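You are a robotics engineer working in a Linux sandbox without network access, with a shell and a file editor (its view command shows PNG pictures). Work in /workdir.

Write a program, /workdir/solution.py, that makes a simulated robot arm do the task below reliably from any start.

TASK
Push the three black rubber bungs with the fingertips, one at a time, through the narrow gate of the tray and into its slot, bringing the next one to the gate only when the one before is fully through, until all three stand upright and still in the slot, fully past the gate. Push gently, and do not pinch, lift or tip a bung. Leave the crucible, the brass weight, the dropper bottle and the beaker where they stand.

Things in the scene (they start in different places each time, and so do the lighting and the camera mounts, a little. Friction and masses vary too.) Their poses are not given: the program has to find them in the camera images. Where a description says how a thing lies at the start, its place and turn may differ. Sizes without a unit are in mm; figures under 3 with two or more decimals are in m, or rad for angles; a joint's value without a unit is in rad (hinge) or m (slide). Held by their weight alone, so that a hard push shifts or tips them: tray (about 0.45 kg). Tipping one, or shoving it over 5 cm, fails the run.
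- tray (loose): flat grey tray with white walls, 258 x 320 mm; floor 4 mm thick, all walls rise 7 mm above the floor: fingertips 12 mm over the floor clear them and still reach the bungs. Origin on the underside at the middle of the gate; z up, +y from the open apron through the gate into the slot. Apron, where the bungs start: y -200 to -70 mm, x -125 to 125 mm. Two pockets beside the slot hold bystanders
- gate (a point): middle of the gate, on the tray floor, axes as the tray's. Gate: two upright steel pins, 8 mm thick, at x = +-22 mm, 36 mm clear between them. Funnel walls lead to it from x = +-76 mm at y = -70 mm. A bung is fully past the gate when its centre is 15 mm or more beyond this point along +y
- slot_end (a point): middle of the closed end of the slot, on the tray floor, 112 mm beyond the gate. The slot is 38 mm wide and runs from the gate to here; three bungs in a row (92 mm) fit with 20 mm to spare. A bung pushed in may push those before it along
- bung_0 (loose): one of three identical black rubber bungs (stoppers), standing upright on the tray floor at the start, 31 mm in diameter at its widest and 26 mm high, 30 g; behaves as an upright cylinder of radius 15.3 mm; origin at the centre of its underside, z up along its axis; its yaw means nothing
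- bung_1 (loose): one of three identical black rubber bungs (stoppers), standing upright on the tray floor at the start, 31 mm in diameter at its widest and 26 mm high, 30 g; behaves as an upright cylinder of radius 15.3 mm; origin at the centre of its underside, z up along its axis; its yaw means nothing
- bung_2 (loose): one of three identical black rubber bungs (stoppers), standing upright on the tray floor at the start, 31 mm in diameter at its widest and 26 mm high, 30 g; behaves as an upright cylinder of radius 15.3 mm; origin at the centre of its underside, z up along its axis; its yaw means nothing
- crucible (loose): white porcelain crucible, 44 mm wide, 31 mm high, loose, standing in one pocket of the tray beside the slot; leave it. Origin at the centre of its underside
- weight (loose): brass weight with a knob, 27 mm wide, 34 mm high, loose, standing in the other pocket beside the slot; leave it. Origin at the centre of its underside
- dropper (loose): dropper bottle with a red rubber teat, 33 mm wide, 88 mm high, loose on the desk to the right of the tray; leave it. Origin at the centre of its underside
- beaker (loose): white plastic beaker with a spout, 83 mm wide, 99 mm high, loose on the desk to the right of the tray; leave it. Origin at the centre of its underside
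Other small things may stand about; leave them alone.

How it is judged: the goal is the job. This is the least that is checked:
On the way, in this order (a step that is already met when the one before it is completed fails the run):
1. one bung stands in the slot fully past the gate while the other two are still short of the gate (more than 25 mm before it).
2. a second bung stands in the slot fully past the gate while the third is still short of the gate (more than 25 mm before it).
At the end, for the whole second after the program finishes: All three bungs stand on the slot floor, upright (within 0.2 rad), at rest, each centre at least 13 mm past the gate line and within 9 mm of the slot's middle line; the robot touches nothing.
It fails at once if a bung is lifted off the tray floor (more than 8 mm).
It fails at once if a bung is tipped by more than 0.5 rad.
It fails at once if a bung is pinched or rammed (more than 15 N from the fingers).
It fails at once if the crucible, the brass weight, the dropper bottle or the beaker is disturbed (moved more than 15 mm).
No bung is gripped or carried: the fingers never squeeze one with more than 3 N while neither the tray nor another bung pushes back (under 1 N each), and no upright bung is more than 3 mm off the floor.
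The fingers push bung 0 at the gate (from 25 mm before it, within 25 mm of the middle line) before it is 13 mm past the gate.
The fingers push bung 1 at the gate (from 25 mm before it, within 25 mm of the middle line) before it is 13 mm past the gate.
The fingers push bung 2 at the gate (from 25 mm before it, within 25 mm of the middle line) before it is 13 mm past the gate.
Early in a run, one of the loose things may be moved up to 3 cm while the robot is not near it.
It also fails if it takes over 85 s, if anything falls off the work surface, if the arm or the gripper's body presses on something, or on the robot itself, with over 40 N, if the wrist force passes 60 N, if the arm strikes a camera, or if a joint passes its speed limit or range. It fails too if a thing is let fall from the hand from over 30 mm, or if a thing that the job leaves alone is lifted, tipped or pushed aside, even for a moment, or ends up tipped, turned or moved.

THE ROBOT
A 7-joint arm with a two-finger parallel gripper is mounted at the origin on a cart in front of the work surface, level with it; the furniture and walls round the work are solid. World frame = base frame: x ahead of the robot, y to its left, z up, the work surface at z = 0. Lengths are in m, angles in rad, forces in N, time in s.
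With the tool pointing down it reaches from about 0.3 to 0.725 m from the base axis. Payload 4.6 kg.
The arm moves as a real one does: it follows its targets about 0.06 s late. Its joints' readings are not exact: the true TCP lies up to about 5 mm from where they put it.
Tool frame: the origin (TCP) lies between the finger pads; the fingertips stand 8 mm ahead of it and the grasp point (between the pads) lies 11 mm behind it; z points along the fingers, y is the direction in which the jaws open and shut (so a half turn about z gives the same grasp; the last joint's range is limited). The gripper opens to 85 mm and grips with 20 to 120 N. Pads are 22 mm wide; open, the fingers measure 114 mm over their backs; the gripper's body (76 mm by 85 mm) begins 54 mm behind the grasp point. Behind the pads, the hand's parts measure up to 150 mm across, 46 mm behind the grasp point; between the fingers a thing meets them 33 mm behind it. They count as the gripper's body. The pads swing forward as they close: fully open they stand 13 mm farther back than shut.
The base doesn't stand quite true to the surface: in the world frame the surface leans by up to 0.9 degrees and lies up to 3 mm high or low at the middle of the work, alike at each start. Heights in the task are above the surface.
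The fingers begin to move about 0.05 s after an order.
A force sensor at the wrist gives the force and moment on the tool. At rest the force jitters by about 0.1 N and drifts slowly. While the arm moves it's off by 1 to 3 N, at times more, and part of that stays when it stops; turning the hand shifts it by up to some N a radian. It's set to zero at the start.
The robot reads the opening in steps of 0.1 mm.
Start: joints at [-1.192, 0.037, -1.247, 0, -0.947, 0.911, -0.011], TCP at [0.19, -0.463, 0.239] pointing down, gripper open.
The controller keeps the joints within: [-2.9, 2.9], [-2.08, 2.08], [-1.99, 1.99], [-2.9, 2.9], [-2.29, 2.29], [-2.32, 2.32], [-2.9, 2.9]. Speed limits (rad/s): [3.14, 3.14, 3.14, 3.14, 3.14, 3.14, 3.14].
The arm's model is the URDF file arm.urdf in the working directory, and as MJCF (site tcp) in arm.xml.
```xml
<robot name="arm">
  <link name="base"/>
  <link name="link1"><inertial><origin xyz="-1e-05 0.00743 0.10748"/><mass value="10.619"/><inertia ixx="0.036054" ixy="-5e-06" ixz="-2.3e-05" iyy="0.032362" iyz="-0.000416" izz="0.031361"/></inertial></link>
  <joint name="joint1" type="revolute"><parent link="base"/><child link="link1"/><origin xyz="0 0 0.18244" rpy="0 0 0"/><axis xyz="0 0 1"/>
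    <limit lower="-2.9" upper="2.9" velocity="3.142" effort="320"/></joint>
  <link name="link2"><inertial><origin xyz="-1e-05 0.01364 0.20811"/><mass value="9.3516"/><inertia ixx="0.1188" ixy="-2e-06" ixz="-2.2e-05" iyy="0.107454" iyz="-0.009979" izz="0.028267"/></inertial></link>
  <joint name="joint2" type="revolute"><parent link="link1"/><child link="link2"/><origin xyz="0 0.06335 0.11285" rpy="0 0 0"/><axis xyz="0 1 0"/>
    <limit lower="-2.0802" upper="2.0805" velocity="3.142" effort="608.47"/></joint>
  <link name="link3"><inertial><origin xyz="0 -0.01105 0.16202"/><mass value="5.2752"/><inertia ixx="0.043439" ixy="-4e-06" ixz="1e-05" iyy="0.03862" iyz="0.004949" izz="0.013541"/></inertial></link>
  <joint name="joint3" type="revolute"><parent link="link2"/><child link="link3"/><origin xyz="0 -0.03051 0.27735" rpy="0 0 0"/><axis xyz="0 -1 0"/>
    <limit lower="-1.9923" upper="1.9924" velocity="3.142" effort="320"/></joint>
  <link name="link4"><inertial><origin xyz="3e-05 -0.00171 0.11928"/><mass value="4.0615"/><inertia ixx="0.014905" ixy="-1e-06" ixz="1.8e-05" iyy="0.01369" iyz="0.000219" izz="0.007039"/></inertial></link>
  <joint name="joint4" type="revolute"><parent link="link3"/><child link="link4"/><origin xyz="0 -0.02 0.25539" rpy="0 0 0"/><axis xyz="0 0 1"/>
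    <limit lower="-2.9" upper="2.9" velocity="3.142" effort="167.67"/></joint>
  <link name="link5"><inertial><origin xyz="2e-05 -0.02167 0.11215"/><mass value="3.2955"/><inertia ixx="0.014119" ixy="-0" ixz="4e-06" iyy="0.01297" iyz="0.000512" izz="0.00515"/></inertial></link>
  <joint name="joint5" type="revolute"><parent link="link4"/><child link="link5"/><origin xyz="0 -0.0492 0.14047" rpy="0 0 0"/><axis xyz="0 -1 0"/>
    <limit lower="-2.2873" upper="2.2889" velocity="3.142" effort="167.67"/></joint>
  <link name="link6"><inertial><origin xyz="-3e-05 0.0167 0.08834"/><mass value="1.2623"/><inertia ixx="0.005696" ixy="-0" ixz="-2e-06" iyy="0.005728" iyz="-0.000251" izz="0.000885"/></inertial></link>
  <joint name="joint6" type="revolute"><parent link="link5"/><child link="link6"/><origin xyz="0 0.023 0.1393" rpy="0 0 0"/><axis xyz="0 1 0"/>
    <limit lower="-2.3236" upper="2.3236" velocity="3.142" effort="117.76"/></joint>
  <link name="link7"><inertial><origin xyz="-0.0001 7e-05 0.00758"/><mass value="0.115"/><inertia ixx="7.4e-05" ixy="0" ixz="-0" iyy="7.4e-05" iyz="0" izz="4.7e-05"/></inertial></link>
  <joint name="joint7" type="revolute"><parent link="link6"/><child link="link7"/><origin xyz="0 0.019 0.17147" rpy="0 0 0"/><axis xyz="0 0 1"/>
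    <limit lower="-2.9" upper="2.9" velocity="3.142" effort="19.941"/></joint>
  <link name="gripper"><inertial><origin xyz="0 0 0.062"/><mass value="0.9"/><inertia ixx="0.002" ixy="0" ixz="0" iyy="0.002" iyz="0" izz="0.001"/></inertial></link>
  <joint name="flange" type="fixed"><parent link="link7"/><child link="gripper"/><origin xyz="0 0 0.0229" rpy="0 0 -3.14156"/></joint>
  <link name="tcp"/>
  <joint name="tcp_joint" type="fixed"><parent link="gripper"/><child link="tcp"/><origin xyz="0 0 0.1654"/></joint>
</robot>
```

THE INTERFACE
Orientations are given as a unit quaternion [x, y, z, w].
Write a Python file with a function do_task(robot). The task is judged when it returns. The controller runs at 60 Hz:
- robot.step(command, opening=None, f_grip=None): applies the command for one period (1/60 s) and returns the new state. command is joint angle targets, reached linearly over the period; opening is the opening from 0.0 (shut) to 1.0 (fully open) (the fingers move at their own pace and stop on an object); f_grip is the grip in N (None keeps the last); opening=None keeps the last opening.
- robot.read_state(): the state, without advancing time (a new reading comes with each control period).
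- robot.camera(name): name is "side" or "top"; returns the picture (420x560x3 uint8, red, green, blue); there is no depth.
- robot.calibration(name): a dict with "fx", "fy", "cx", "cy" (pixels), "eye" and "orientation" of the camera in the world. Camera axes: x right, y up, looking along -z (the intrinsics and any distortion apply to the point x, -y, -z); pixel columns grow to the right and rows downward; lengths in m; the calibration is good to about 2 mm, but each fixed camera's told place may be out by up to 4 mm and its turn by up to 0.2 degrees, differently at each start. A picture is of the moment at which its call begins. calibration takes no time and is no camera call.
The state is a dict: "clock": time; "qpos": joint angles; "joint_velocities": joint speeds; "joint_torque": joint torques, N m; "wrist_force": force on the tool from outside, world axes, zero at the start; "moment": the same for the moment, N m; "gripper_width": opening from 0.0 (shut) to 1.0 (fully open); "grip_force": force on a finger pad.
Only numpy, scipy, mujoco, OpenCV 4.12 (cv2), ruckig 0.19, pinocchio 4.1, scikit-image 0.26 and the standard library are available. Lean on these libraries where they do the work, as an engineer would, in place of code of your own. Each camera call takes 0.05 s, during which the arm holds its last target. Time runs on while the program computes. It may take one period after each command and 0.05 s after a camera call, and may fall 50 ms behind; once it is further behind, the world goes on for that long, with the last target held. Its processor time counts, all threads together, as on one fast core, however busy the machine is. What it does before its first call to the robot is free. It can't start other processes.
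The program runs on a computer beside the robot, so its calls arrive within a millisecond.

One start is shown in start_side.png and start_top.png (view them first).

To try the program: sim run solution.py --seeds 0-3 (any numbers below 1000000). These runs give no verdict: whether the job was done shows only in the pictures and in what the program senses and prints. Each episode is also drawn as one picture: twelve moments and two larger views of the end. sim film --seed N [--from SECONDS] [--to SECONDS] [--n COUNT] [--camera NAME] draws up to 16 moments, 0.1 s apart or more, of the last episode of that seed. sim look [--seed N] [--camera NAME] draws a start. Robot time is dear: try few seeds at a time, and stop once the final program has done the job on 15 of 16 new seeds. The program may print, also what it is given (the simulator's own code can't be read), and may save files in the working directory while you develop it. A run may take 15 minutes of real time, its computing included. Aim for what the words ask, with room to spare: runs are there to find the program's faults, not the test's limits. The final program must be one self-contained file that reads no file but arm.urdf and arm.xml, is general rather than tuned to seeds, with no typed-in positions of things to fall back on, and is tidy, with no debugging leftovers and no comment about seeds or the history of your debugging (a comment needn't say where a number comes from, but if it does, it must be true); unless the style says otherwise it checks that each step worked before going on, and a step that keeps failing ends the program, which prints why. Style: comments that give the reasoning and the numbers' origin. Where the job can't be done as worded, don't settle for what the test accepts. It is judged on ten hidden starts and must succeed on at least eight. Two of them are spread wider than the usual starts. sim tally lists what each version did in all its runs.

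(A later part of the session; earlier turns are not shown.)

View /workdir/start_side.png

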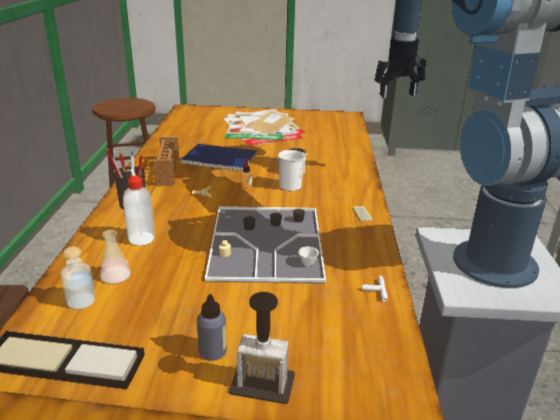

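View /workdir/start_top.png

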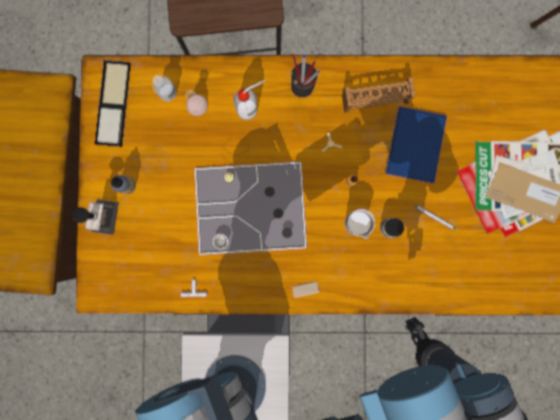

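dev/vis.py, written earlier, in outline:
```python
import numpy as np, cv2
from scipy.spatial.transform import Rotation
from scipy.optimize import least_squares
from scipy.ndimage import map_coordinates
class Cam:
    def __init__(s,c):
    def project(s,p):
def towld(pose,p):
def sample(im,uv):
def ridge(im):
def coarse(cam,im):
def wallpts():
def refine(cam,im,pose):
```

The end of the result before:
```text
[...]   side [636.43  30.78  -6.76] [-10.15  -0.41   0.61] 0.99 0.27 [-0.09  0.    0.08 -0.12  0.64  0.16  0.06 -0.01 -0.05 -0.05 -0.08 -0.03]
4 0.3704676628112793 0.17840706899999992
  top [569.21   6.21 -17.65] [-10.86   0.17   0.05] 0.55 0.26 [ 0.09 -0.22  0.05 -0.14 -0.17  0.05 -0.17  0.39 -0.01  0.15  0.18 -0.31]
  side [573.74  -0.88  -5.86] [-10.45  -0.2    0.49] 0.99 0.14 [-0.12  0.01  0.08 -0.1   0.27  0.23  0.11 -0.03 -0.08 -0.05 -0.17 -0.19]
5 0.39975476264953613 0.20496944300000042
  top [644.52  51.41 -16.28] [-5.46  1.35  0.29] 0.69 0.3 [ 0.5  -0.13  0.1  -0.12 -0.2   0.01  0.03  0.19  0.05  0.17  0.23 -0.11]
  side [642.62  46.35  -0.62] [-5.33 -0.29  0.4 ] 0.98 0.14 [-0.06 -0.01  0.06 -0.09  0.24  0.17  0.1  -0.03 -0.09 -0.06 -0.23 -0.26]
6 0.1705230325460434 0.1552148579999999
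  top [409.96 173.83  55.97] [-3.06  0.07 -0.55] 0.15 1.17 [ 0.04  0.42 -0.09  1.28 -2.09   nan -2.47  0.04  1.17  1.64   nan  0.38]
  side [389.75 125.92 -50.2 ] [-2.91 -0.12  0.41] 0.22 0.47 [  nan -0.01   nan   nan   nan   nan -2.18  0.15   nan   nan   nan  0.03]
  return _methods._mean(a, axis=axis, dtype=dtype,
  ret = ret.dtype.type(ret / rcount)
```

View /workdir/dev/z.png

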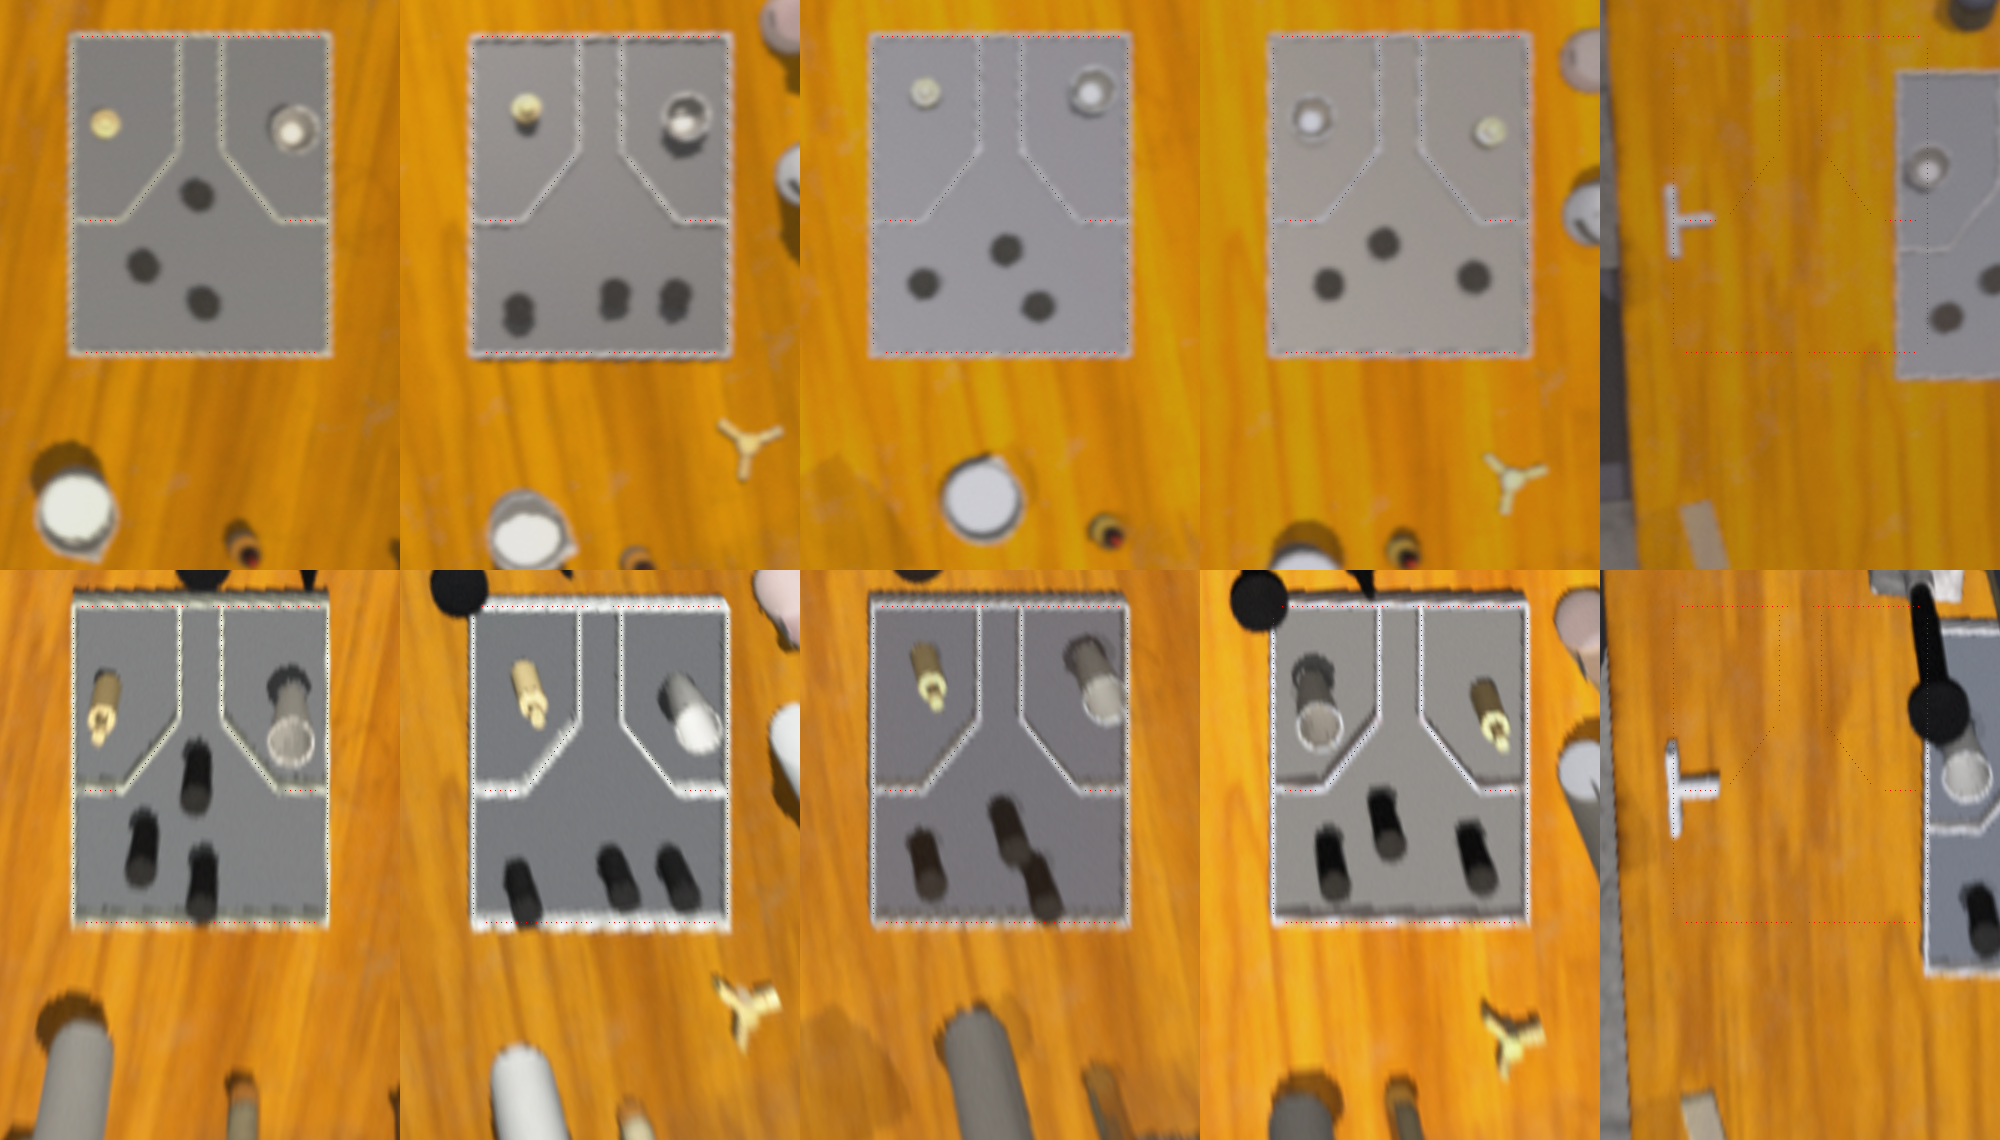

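```bash
cd /workdir/dev; cat > t.py <<'E'
from vis import *
import pickle
out=[]
for i in range(6):
    d=pickle.load(open(f'g{i}.pkl','rb'))
    v,p0=coarse(Cam(d['cal_top']),d['top'][0])
    cam=Cam(d['cal_side']); u,v=cam.project(towld(p0,np.array([0,-.11,.01]))).astype(int)
    c=d['side'][0][v-27:v+23,u-50:u+50,::-1]
    out.append(cv2.resize((255*(c/255.)**.6).astype(np.uint8),None,fx=9,fy=9,interpolation=cv2.INTER_NEAREST))
    if i in(3,4): print(c[:,:,1][8:34,28:62])
cv2.imwrite('z.png',np.vstack([np.hstack(out[i:i+2]) for i in (0,2,4)]))
E
python -c "
import numpy as np; np.set_printoptions(linewidth=200,threshold=9999); exec(open('t.py').read())"
```

View /workdir/dev/z.png

```text
[[185 166 149 141 145 145 144 140 134 127 129 126 126 124 119 112 108 105 105 105 108 112 112 112 114 114 117 120 121 125 121 118 116 115]
 [209 196 198 187 208 218 224 218 196 162 167 158 141 140 137 122 124 121 118 116 116 116 112 113 114 116 118 121 122 121 120 115 114 112]
 [192 204 217 213 230 237 240 239 223 196 201 191 176 199 210 210 219 214 190 179 166 149 127 129 135 128 135 137 133 133 126 121 115 113]
 [136 158 171 183 202 209 212 221 210 203 208 206 200 226 233 236 240 238 224 214 204 179 186 200 211 211 221 218 199 188 172 153 129 131]
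 [ 62  69  82 111 156 165 168 185 181 180 184 185 186 194 205 208 209 221 208 205 204 194 217 228 233 237 240 239 227 217 205 194 191 202]
 [ 48  51  50  60  98 124 128 131 132 130 138 140 140 150 164 164 165 178 170 165 166 166 171 179 198 206 210 221 209 205 206 209 220 228]
 [ 49  50  48  49  79 115 123 124 122 122 122 123 123 126 123 111 101  92  83  79  77  79  84  91 128 145 163 183 179 175 181 185 188 194]
 [ 47  47  43  41  83 114 122 121 121 121 122 121 122 121 110  77  59  55  53  51  52  51  53  54  62  73 102 126 129 125 135 138 140 150]
 [ 40  39  31  35  84 115 121 122 121 123 123 122 122 118  94  59  47  49  50  51  52  51  51  50  48  49  73 113 121 122 123 125 123 124]
 [ 30  28  26  31  82 113 121 123 121 122 123 123 121 118  84  54  48  49  48  50  50  50  50  49  48  42  68 113 121 122 122 122 121 122]
 [ 29  26  24  25  64  90 116 121 123 122 122 122 123 117  88  50  42  48  49  50  45  46  48  44  40  35  73 113 120 120 124 125 122 121]
 [ 30  27  22  22  41  59 110 120 121 122 123 123 120 120 104  52  34  42  41  39  37  39  41  36  26  31  82 114 123 123 120 122 122 122]
 [ 28  26  24  21  41  59 110 120 123 123 122 123 122 120 115  62  33  31  31  31  30  29  29  25  22  26  67 112 121 121 121 122 121 122]
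 [ 29  27  23  23  48  86 115 122 123 121 123 121 121 123 118  72  37  30  29  30  31  32  29  25  22  21  44  86 115 121 123 122 121 124]
 [ 30  29  26  38  83 114 121 121 122 122 121 121 123 122 118  78  41  30  30  29  30  31  28  27  24  23  38  62 110 120 122 122 122 121]
 [ 33  38  53  82 112 122 123 123 123 120 122 123 123 122 119  85  43  31  30  31  32  29  27  27  23  23  46  86 115 122 122 123 122 121]
 [ 66  83  95 114 121 124 122 122 122 123 123 122 122 122 121 105  52  30  32  32  33  31  28  26  23  27  54 107 120 120 122 122 121 122]
 [103 114 119 120 121 122 122 122 122 121 122 121 121 122 121 115  70  40  32  33  29  30  30  31  36  61  89 115 121 121 122 123 123 122]
 [121 119 123 122 122 122 122 122 122 122 122 121 121 123 122 119 101  74  53  46  43  41  46  57  79 102 117 122 123 123 122 121 122 121]
 [122 122 123 122 120 122 123 121 123 122 122 123 123 122 122 122 118 107  95  87  87  86  90  97 114 121 122 123 123 121 122 121 123 121]
 [120 121 121 123 123 121 122 123 121 121 121 122 122 123 121 123 122 121 120 119 119 119 118 120 122 122 122 121 121 124 120 122 124 123]
 [121 121 122 122 123 122 122 121 121 123 124 122 121 121 122 122 122 122 121 121 123 123 122 123 121 122 121 123 122 123 122 121 122 121]
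 [122 123 122 123 123 122 122 122 122 123 122 123 121 122 122 123 121 122 123 121 122 123 121 123 123 122 122 121 123 122 123 123 122 122]
 [123 122 122 123 122 122 123 122 122 121 124 124 122 123 122 121 122 121 123 121 121 122 122 122 123 122 121 124 123 123 123 121 122 121]
 [122 122 121 123 122 123 121 121 124 122 122 121 122 122 123 121 122 123 122 122 122 121 122 123 123 122 123 122 122 122 122 121 122 120]
 [122 122 120 122 122 122 121 123 122 122 122 123 123 123 122 121 123 122 123 123 122 122 123 122 123 122 122 122 123 121 122 122 121 120]]
[[160 165 161 153 151 161 166 163 160 153 123 124 127 126 130 138 141 134 134 138 140 141 138 138 137 136 133 129 125 124 125 132 139 145]
 [115 121 115 120 134 153 161 162 155 147 107 104 107 103 109 126 149 143 144 145 144 143 144 141 141 137 134 129 125 122 125 132 139 145]
 [109 110 107 111 112 111 103 101  85  77  65  63  62  61  68  93 129 137 160 171 180 174 170 160 152 151 139 132 128 124 127 135 141 146]
 [114 113 109 111 110 103  78  63  58  57  56  56  55  56  55  59  71  99 145 166 178 170 167 162 164 169 163 164 162 148 142 146 146 151]
 [116 116 116 116 115 110  74  54  57  55  58  56  57  57  55  54  52  65 102 115 118 115 122 130 139 154 160 167 163 149 148 159 171 182]
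 [116 117 117 116 117 111  69  51  53  54  56  54  55  54  55  51  45  54  91 104 106 109 113 110 102 107 115 126 122 118 130 148 162 178]
 [117 116 116 117 115 112  70  43  43  45  43  45  44  46  46  42  36  58 103 114 115 115 114 107 100 103 106 117 116 114 115 110 110 118]
 [117 115 116 117 116 113  74  41  34  34  33  33  33  33  32  32  36  73 107 115 116 115 117 115 114 115 114 116 114 115 113 103 103 107]
 [115 116 117 116 117 111  83  46  33  29  31  32  31  30  30  32  38  81 110 116 116 115 115 116 116 117 115 115 116 116 116 114 116 114]
 [117 117 116 116 117 115  89  49  31  30  30  32  31  31  30  30  41  92 112 118 116 116 115 116 116 115 115 117 115 115 116 117 116 116]
 [117 116 116 117 115 109  92  49  30  29  29  32  31  33  30  30  44 101 113 116 117 116 115 118 116 116 114 115 117 117 116 117 116 115]
 [116 116 116 117 110 103  94  51  32  31  31  32  32  30  29  31  41  87 110 115 115 116 115 117 116 115 116 116 116 115 118 117 116 116]
 [117 116 115 114 105 101  95  55  36  30  31  31  31  30  33  36  41  66  96 105 105 111 116 116 117 117 116 117 116 116 117 117 115 116]
 [116 115 117 115 109 103  98  75  47  38  34  32  37  43  45  46  47  58  72  79  80  93 110 116 116 116 116 117 116 117 115 115 116 116]
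 [117 116 116 116 113 108 107 104  80  73  49  41  48  52  55  55  54  56  58  58  58  66  91 111 116 115 116 116 116 117 116 117 117 116]
 [115 116 117 117 117 116 115 115 107 104  88  63  55  56  56  57  57  57  57  55  55  56  67  97 112 117 115 116 117 115 116 116 115 115]
 [116 116 117 117 116 116 117 116 116 115 109  77  57  55  55  56  56  56  55  57  55  53  56  86 111 117 118 115 115 117 116 117 116 116]
 [115 117 116 115 117 116 113 115 115 115 112  72  49  51  54  54  54  52  51  55  52  47  52  93 115 116 115 117 115 116 117 115 116 116]
 [116 116 116 116 114 118 116 116 116 117 113  76  43  41  43  46  47  46  42  45  43  37  48 102 115 118 116 116 116 116 116 117 116 116]
 [116 116 116 117 116 114 116 115 117 115 112  76  41  33  33  32  34  32  33  32  32  33  50 105 115 116 116 117 117 117 116 116 115 115]
 [115 116 117 117 117 116 115 117 117 115 113  82  45  32  30  30  31  31  31  30  31  30  50 105 115 115 117 115 116 116 116 116 118 117]
 [115 115 116 117 116 115 117 116 117 116 113  87  46  30  31  30  30  33  30  30  29  34  58 103 116 116 115 115 115 117 116 116 116 115]
 [117 114 116 117 116 117 117 117 116 110 107  89  48  32  31  31  31  33  31  31  30  33  60 105 114 116 117 117 117 116 117 116 117 117]
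 [117 116 116 116 117 116 117 117 115 102  98  93  50  32  31  32  32  30  31  31  31  31  54  92 112 117 116 115 117 117 116 119 117 116]
 [118 116 117 116 118 118 116 116 115 103  98  95  57  35  31  32  31  31  31  31  32  37  59  90 111 117 117 116 116 117 114 116 116 116]
 [115 116 116 117 116 119 117 117 114 111 102  98  76  50  39  35  33  32  34  34  38  52  70 106 115 115 116 116 115 116 116 115 117 116]]
```

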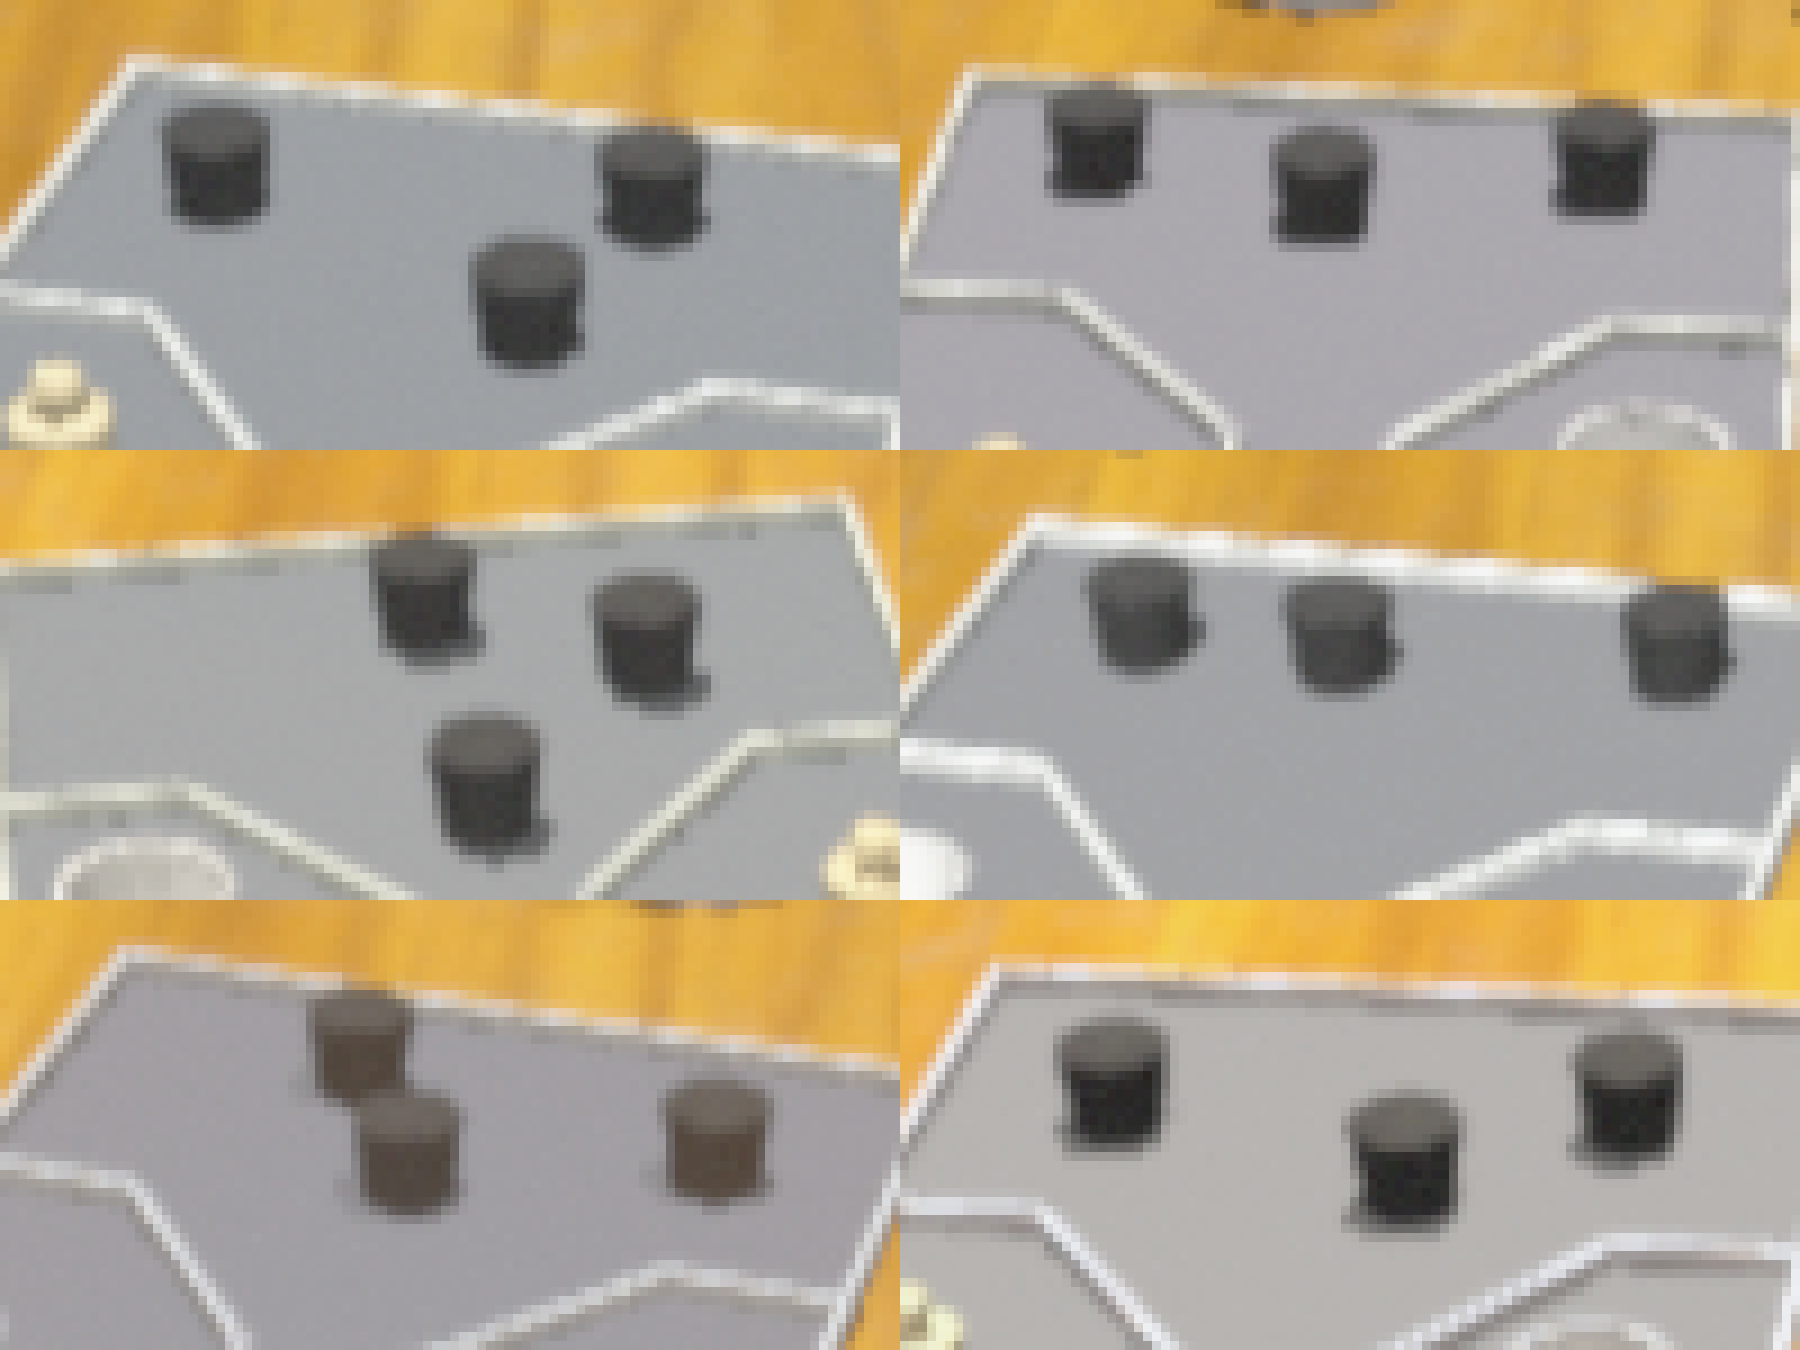

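```bash
cd /workdir/dev; cat > exp1.py <<'E'
import sys; sys.path.insert(0,'/workdir/dev')
from vis import *
import mujoco,pickle
m=mujoco.MjModel.from_xml_path('/workdir/arm.xml'); dd=mujoco.MjData(m)
def fk(q):
    dd.qpos[:]=q; mujoco.mj_kinematics(m,dd); mujoco.mj_comPos(m,dd)
    return dd.site_xpos[0].copy(),dd.site_xmat[0].reshape(3,3).copy()
def ik(q,pose,q0):
    c,s=np.cos(pose[3]),np.sin(pose[3]); R=np.array([[c,s,0],[s,-c,0],[0,0,-1]]); J=np.zeros((6,7))
    for _ in range(3):
        p,Rq=fk(q); mujoco.mj_jacSite(m,dd,J[:3],J[3:],0)
        e=np.r_[pose[:3]-p,Rotation.from_matrix(R@Rq.T).as_rotvec()]
        Ji=np.linalg.pinv(J); q=q+Ji@e
    return q
def do_task(robot):
    s=robot.read_state(); q=s['qpos'].copy(); q0=q.copy(); p,R=fk(q); cur=np.r_[p,np.arctan2(R[1,0],R[0,0])]; print(cur,R)
    cal={n:robot.calibration(n) for n in('top','side')}; im={n:robot.camera(n) for n in cal}
    v,p0=coarse(Cam(cal['top']),im['top']); tp,_,_=refine(Cam(cal['side']),im['side'],p0); print(tp)
    log=[];ims=[]
    def go(pose):
        nonlocal q,cur
        q=ik(q,pose,q0); cur=pose.copy(); s=robot.step(q,16/85,20); log.append(np.r_[s['clock'],pose,fk(s['qpos'])[0],s['wrist_force'],s['gripper_width'],q]); return s
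    def move(t,T):
        a=cur.copy()
        for u in np.linspace(0,1,int(T*60))[1:]: s=go(a+(t-a)*u**3*(10-15*u+6*u*u))
        return s
    yaw=tp[3]+np.pi/2
    yaw+=np.pi*np.round((cur[3]-yaw)/np.pi)
    def at(x,y,h): return np.r_[towld(tp,np.array([x,y,0.004+h+0.008])),yaw]
    move(at(0,-.04,.12),2)
    for _ in range(10): go(cur)
    ims.append((robot.camera('side'),robot.camera('top'),cur))
    for x,y in((0,-.04),(-.09,-.105),(0.02,-.17)):
        move(at(x,y,.05),.8); move(at(x,y,.02),.5)
        for _ in range(10): s=go(cur)
        f0=s['wrist_force'][2]
        for i in range(200):
            s=go(cur-[0,0,.012/60,0])
            if s['wrist_force'][2]-f0>3: break
        print('touch',(fk(s['qpos'])[0]-at(x,y,0)[:3])*1e3,(cur-at(x,y,0))[2]*1e3)
        move(cur+[0,0,.012,0],.4)
        for _ in range(10): s=go(cur)
        ims.append((robot.camera('side'),robot.camera('top'),cur))
        move(at(x,y,.05),.5)
    move(np.r_[.3,-.25,.17,yaw],1.3)
    for _ in range(10): s=go(cur)
    ims.append((robot.camera('side'),robot.camera('top'),cur))
    pickle.dump((np.array(log),ims,cal,tp),open('/workdir/dev/e1.pkl','wb'))
E
cd ..; sim run dev/exp1.py --seeds 0-0; python -c "
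import pickle,numpy as np,cv2
np.set_printoptions(precision=2,suppress=True,linewidth=200,threshold=99999)
L,ims,cal,tp=pickle.load(open('dev/e1.pkl','rb'))
A=np.c_[L[:,0],L[:,3]*1e3,(L[:,5:8]-L[:,1:4])*1e3,L[:,8:11],L[:,11]*85]
print(A[::12]); k=L[:,10].argmax(); print(A[k-10:k+10]); print(L[[0,130,-1],12:])
r=[cv2.resize(i[0][150:300,210:360,::-1],None,fx=4,fy=4,interpolation=cv2.INTER_CUBIC) for i in ims[:3]]
cv2.imwrite('dev/z.png',np.vstack([np.hstack(r),cv2.resize(np.hstack([ims[0][1],ims[-1][1],ims[-1][0]])[...,::-1],(1800,450))]))
"
```

View /workdir/dev/z.png

```text
seed 0: ran (16.52 s)
  peaks (forces smoothed over 0.04 s; joint_speed as a share of its limit): {'wrist_N': 22.58, 'joint_speed': 0.59}
  printed:
    [ 0.18996967 -0.46236533  0.23910623 -1.18101651] [[ 3.79984707e-01 -9.24992760e-01 -1.30139146e-04]
     [-9.24992634e-01 -3.79984723e-01  4.87568191e-04]
     [-5.00447934e-04 -6.48907046e-05 -9.99999873e-01]]
    [ 0.52707486  0.05538588 -0.00721886 -0.21234403 -0.0009649   0.00916625]
    touch [-0.00713937 -0.19750077  5.93888404] 5.199150495377898
    touch [-0.04560772 -0.19997619  6.27249669] 5.599150495377898
    touch [-2.47291210e-03 -2.09295310e-01  6.54618252e+00] 5.799150495377894
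seed 0 drawn, picture: /workdir/pics/film_8_0.png
1 run
[[  0.12 239.11   0.01  -0.02   0.03   0.15  -0.01   0.02  85.01]
 [  0.32 237.85  -2.03  -3.6    1.14  -0.64  -0.58   0.85  63.65]
 [  0.52 231.54  -6.93 -10.36   2.58  -0.52  -0.2   -0.86  33.42]
 [  0.72 218.71 -12.18 -18.11   4.53  -2.04  -1.84  -0.15  15.98]
 [  0.92 200.34 -16.12 -23.78   6.01  -0.76  -1.62  -2.69  15.98]
 [  1.12 179.05 -17.9  -25.81   6.56  -1.03   1.15   0.03  15.98]
 [  1.32 158.18 -17.39 -23.63   5.89  -2.17   0.25  -1.46  15.98]
 [  1.52 141.01 -13.19 -18.16   4.17   1.97   2.34  -0.73  15.98]
 [  1.72 129.8   -7.95 -10.33   2.18   1.78   2.46  -0.58  15.98]
 [  1.92 125.01  -2.96  -2.99   0.37   1.89   0.26   0.02  15.98]
 [  2.12 124.41  -0.38  -0.    -0.06   0.33  -0.04  -0.43  15.98]
 [  2.42 124.03  -0.09   0.     0.41   0.27  -0.08  -0.86  15.98]
 [  2.62 108.97   0.53  -0.12   7.58   0.65  -0.38   0.37  15.98]
 [  2.82  77.15  -0.04  -0.2    9.06   0.85   0.17  -0.24  15.98]
 [  3.02  56.24  -0.42  -0.07   2.98  -0.08  -1.81   0.08  15.98]
 [  3.22  53.24  -0.07   0.01   0.97   0.75  -0.67   0.18  15.98]
 [  3.42  34.66   0.42  -0.01   6.84  -0.78  -0.51   0.7   15.98]
 [  3.62  24.41  -0.47   0.    -0.09   0.22  -0.5   -1.63  15.98]
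 [  3.82  24.01  -0.37   0.02  -0.08   0.66  -0.28  -0.42  15.98]
 [  4.02  21.61   0.37   0.04   1.08   0.1    0.35   0.    15.98]
 [  4.22  19.21   0.11  -0.02   0.8    0.9   -0.21   0.19  15.98]
 [  4.42  16.81   0.03  -0.02   0.7    0.14   0.06  -0.53  15.98]
 [  4.62  14.41   0.01  -0.02   0.67   0.34  -0.48  -0.16  15.98]
 [  4.82  12.01   0.    -0.02   0.66   0.49  -0.29  -0.36  15.98]
 [  5.02   9.61   0.05  -0.02   0.74  -2.16  -0.85  15.65  15.98]
 [  5.22  16.1    0.24  -0.01  -4.35   1.1   -1.    -0.42  15.98]
 [  5.42  21.61   0.16  -0.02  -0.54   0.46   0.09  -0.2   15.98]
 [  5.72  21.92  -0.07  -0.02  -0.53   0.64  -0.38  -0.31  15.98]
 [  5.92  39.07  -0.37   0.11  -7.34   1.15  -1.01   0.14  15.98]
 [  6.12  54.32   0.51   0.25  -0.88   0.35   0.18   0.5   15.98]
 [  6.32  54.37   4.88   2.29   0.66   0.54  -0.29   0.62  15.98]
 [  6.52  54.11  13.45   6.02   0.41  -0.99  -1.54  -1.14  15.98]
 [  6.72  53.82  10.08   4.73   0.49   1.17  -1.51   1.17  15.98]
 [  6.92  53.73   0.36   0.47   0.4   -0.87  -0.29   0.68  15.98]
 [  7.12  45.26   0.    -0.06   5.4    0.12   0.55   1.39  15.98]
 [  7.32  25.63  -0.2   -0.21   3.9    1.07   0.05  -0.52  15.98]
 [  7.52  23.73  -0.41  -0.21  -0.39   0.95  -0.54  -0.21  15.98]
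 [  7.72  22.13   0.18  -0.13   0.96   1.03   0.    -0.26  15.98]
 [  7.92  19.73   0.14  -0.06   0.84   0.78   0.69   0.27  15.98]
 [  8.12  17.33   0.04  -0.03   0.72   0.59   0.1    0.19  15.98]
 [  8.32  14.93   0.01  -0.02   0.68   0.38  -0.34   0.34  15.98]
 [  8.52  12.53   0.    -0.02   0.67   0.35   0.02   0.04  15.98]
 [  8.72  10.13   0.    -0.02   0.66   0.62  -0.4    0.43  15.98]
 [  8.92  12.11   0.14  -0.04  -2.09  -2.29  -0.54   5.7   15.98]
 [  9.12  21.11  -0.17  -0.01  -2.25   0.02  -0.8    0.57  15.98]
 [  9.32  21.33   0.13  -0.03  -0.2    0.61  -0.26   0.03  15.98]
 [  9.62  30.48  -0.23   0.07  -5.52   1.79  -0.42  -0.3   15.98]
 [  9.82  51.68   0.17   0.21  -4.07   1.1   -0.17   0.07  15.98]
 [ 10.02  53.72  -1.22   1.49   0.46  -0.04   0.09  -0.04  15.98]
 [ 10.22  53.59 -10.9    9.9    0.24  -1.75   1.28  -0.08  15.98]
 [ 10.42  53.36 -11.94  11.2    0.22   0.6    0.33   0.92  15.98]
 [ 10.62  53.24  -3.12   2.77  -0.1    1.94  -2.01  -0.1   15.98]
 [ 10.82  50.4   -0.23  -0.14   2.59   0.51  -0.58   0.69  15.98]
 [ 11.02  30.06   0.14  -0.38   6.65   1.14  -0.91   0.31  15.98]
 [ 11.22  23.24  -0.53  -0.04  -0.35  -0.02   0.06  -1.26  15.98]
 [ 11.42  22.44  -0.27   0.01   0.43   0.09  -0.74  -0.73  15.98]
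 [ 11.62  20.04   0.24  -0.08   0.99   0.15  -0.35  -0.01  15.98]
 [ 11.82  17.64   0.06  -0.04   0.76   0.56  -0.52  -0.14  15.98]
 [ 12.02  15.24   0.02  -0.03   0.69   0.84  -0.66  -0.6   15.98]
 [ 12.22  12.84   0.    -0.02   0.67   0.6   -0.29  -0.01  15.98]
 [ 12.42  10.44  -0.    -0.02   0.66  -0.16   0.37  -0.16  15.98]
 [ 12.62   9.91   0.1   -0.05  -0.15  -5.48   1.49  20.99  15.98]
 [ 12.82  19.66  -0.28   0.04  -3.91   0.21  -0.41  -0.35  15.98]
 [ 13.02  21.04   0.17  -0.07  -0.21   0.89  -0.62  -0.12  15.98]
 [ 13.32  25.31  -0.17   0.06  -3.42   0.7   -0.91  -0.77  15.98]
 [ 13.52  47.54  -0.     0.21  -6.05  -0.36   1.34   0.22  15.98]
 [ 13.72  53.3    0.64   0.21   0.53   0.34  -0.23  -0.3   15.98]
 [ 13.92  59.55   5.65   3.96  -2.82   0.13  -0.78  -0.76  15.98]
 [ 14.12  80.82  13.49   8.91  -7.32   1.57   0.29   0.36  15.98]
 [ 14.32 113.04  17.72  11.24  -9.31  -0.03   0.12   0.67  15.98]
 [ 14.52 144.74  15.34   9.49  -7.73   0.88   1.     1.3   15.98]
 [ 14.72 164.76   7.42   4.98  -4.09  -0.43  -1.69   0.14  15.98]
 [ 14.92 169.98   0.53   0.61  -0.58   0.24  -1.15  -0.39  15.98]
 [ 15.12 170.    -0.02   0.15  -0.16   0.57  -0.15  -0.16  15.98]]
[[ 8.68 10.53  0.   -0.02  0.66  0.48 -0.49 -0.3  15.98]
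 [ 8.7  10.33 -0.   -0.02  0.66  0.49 -0.54  0.12 15.98]
 [ 8.72 10.13  0.   -0.02  0.66  0.62 -0.4   0.43 15.98]
 [ 8.73  9.93  0.   -0.02  0.66  1.03 -0.15  0.3  15.98]
 [ 8.75  9.73  0.   -0.02  0.66  0.94 -0.07 -0.05 15.98]
 [ 8.77  9.53  0.   -0.02  0.66  1.14 -0.2  -0.26 15.98]
 [ 8.78  9.33  0.01 -0.02  0.67  0.97 -0.21  5.86 15.98]
 [ 8.8   9.34  0.07 -0.03  0.58 -3.24 -0.21 19.49 15.98]
 [ 8.82  9.4   0.09 -0.03  0.5  -5.9   0.07 23.16 15.98]
 [ 8.83  9.55  0.1  -0.04  0.35 -6.13 -0.02 23.6  15.98]
 [ 8.85  9.81  0.1  -0.04  0.09 -6.01  0.04 23.67 15.98]
 [ 8.87 10.2   0.1  -0.04 -0.3  -6.11  0.02 23.63 15.98]
 [ 8.88 10.71  0.1  -0.03 -0.81 -6.09 -0.03 22.7  15.98]
 [ 8.9  11.36  0.1  -0.03 -1.42 -6.15 -0.19 16.11 15.98]
 [ 8.92 12.11  0.14 -0.04 -2.09 -2.29 -0.54  5.7  15.98]
 [ 8.93 12.96  0.2  -0.04 -2.78 -0.14 -0.16 -0.41 15.98]
 [ 8.95 13.88  0.26 -0.04 -3.42 -0.41 -0.74 -0.89 15.98]
 [ 8.97 14.84  0.29 -0.05 -3.92  0.2  -1.15 -0.02 15.98]
 [ 8.98 15.82  0.24 -0.04 -4.26  0.39 -0.78  0.17 15.98]
 [ 9.   16.78  0.14 -0.03 -4.44  0.38 -1.    0.2  15.98]]
[[-1.19  0.04 -1.25  0.   -0.95  0.91 -0.01]
 [ 0.02  0.11 -1.42 -0.   -0.88  0.73  1.8 ]
 [-0.71 -0.31 -1.68  0.   -1.1   0.67  1.07]]
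```

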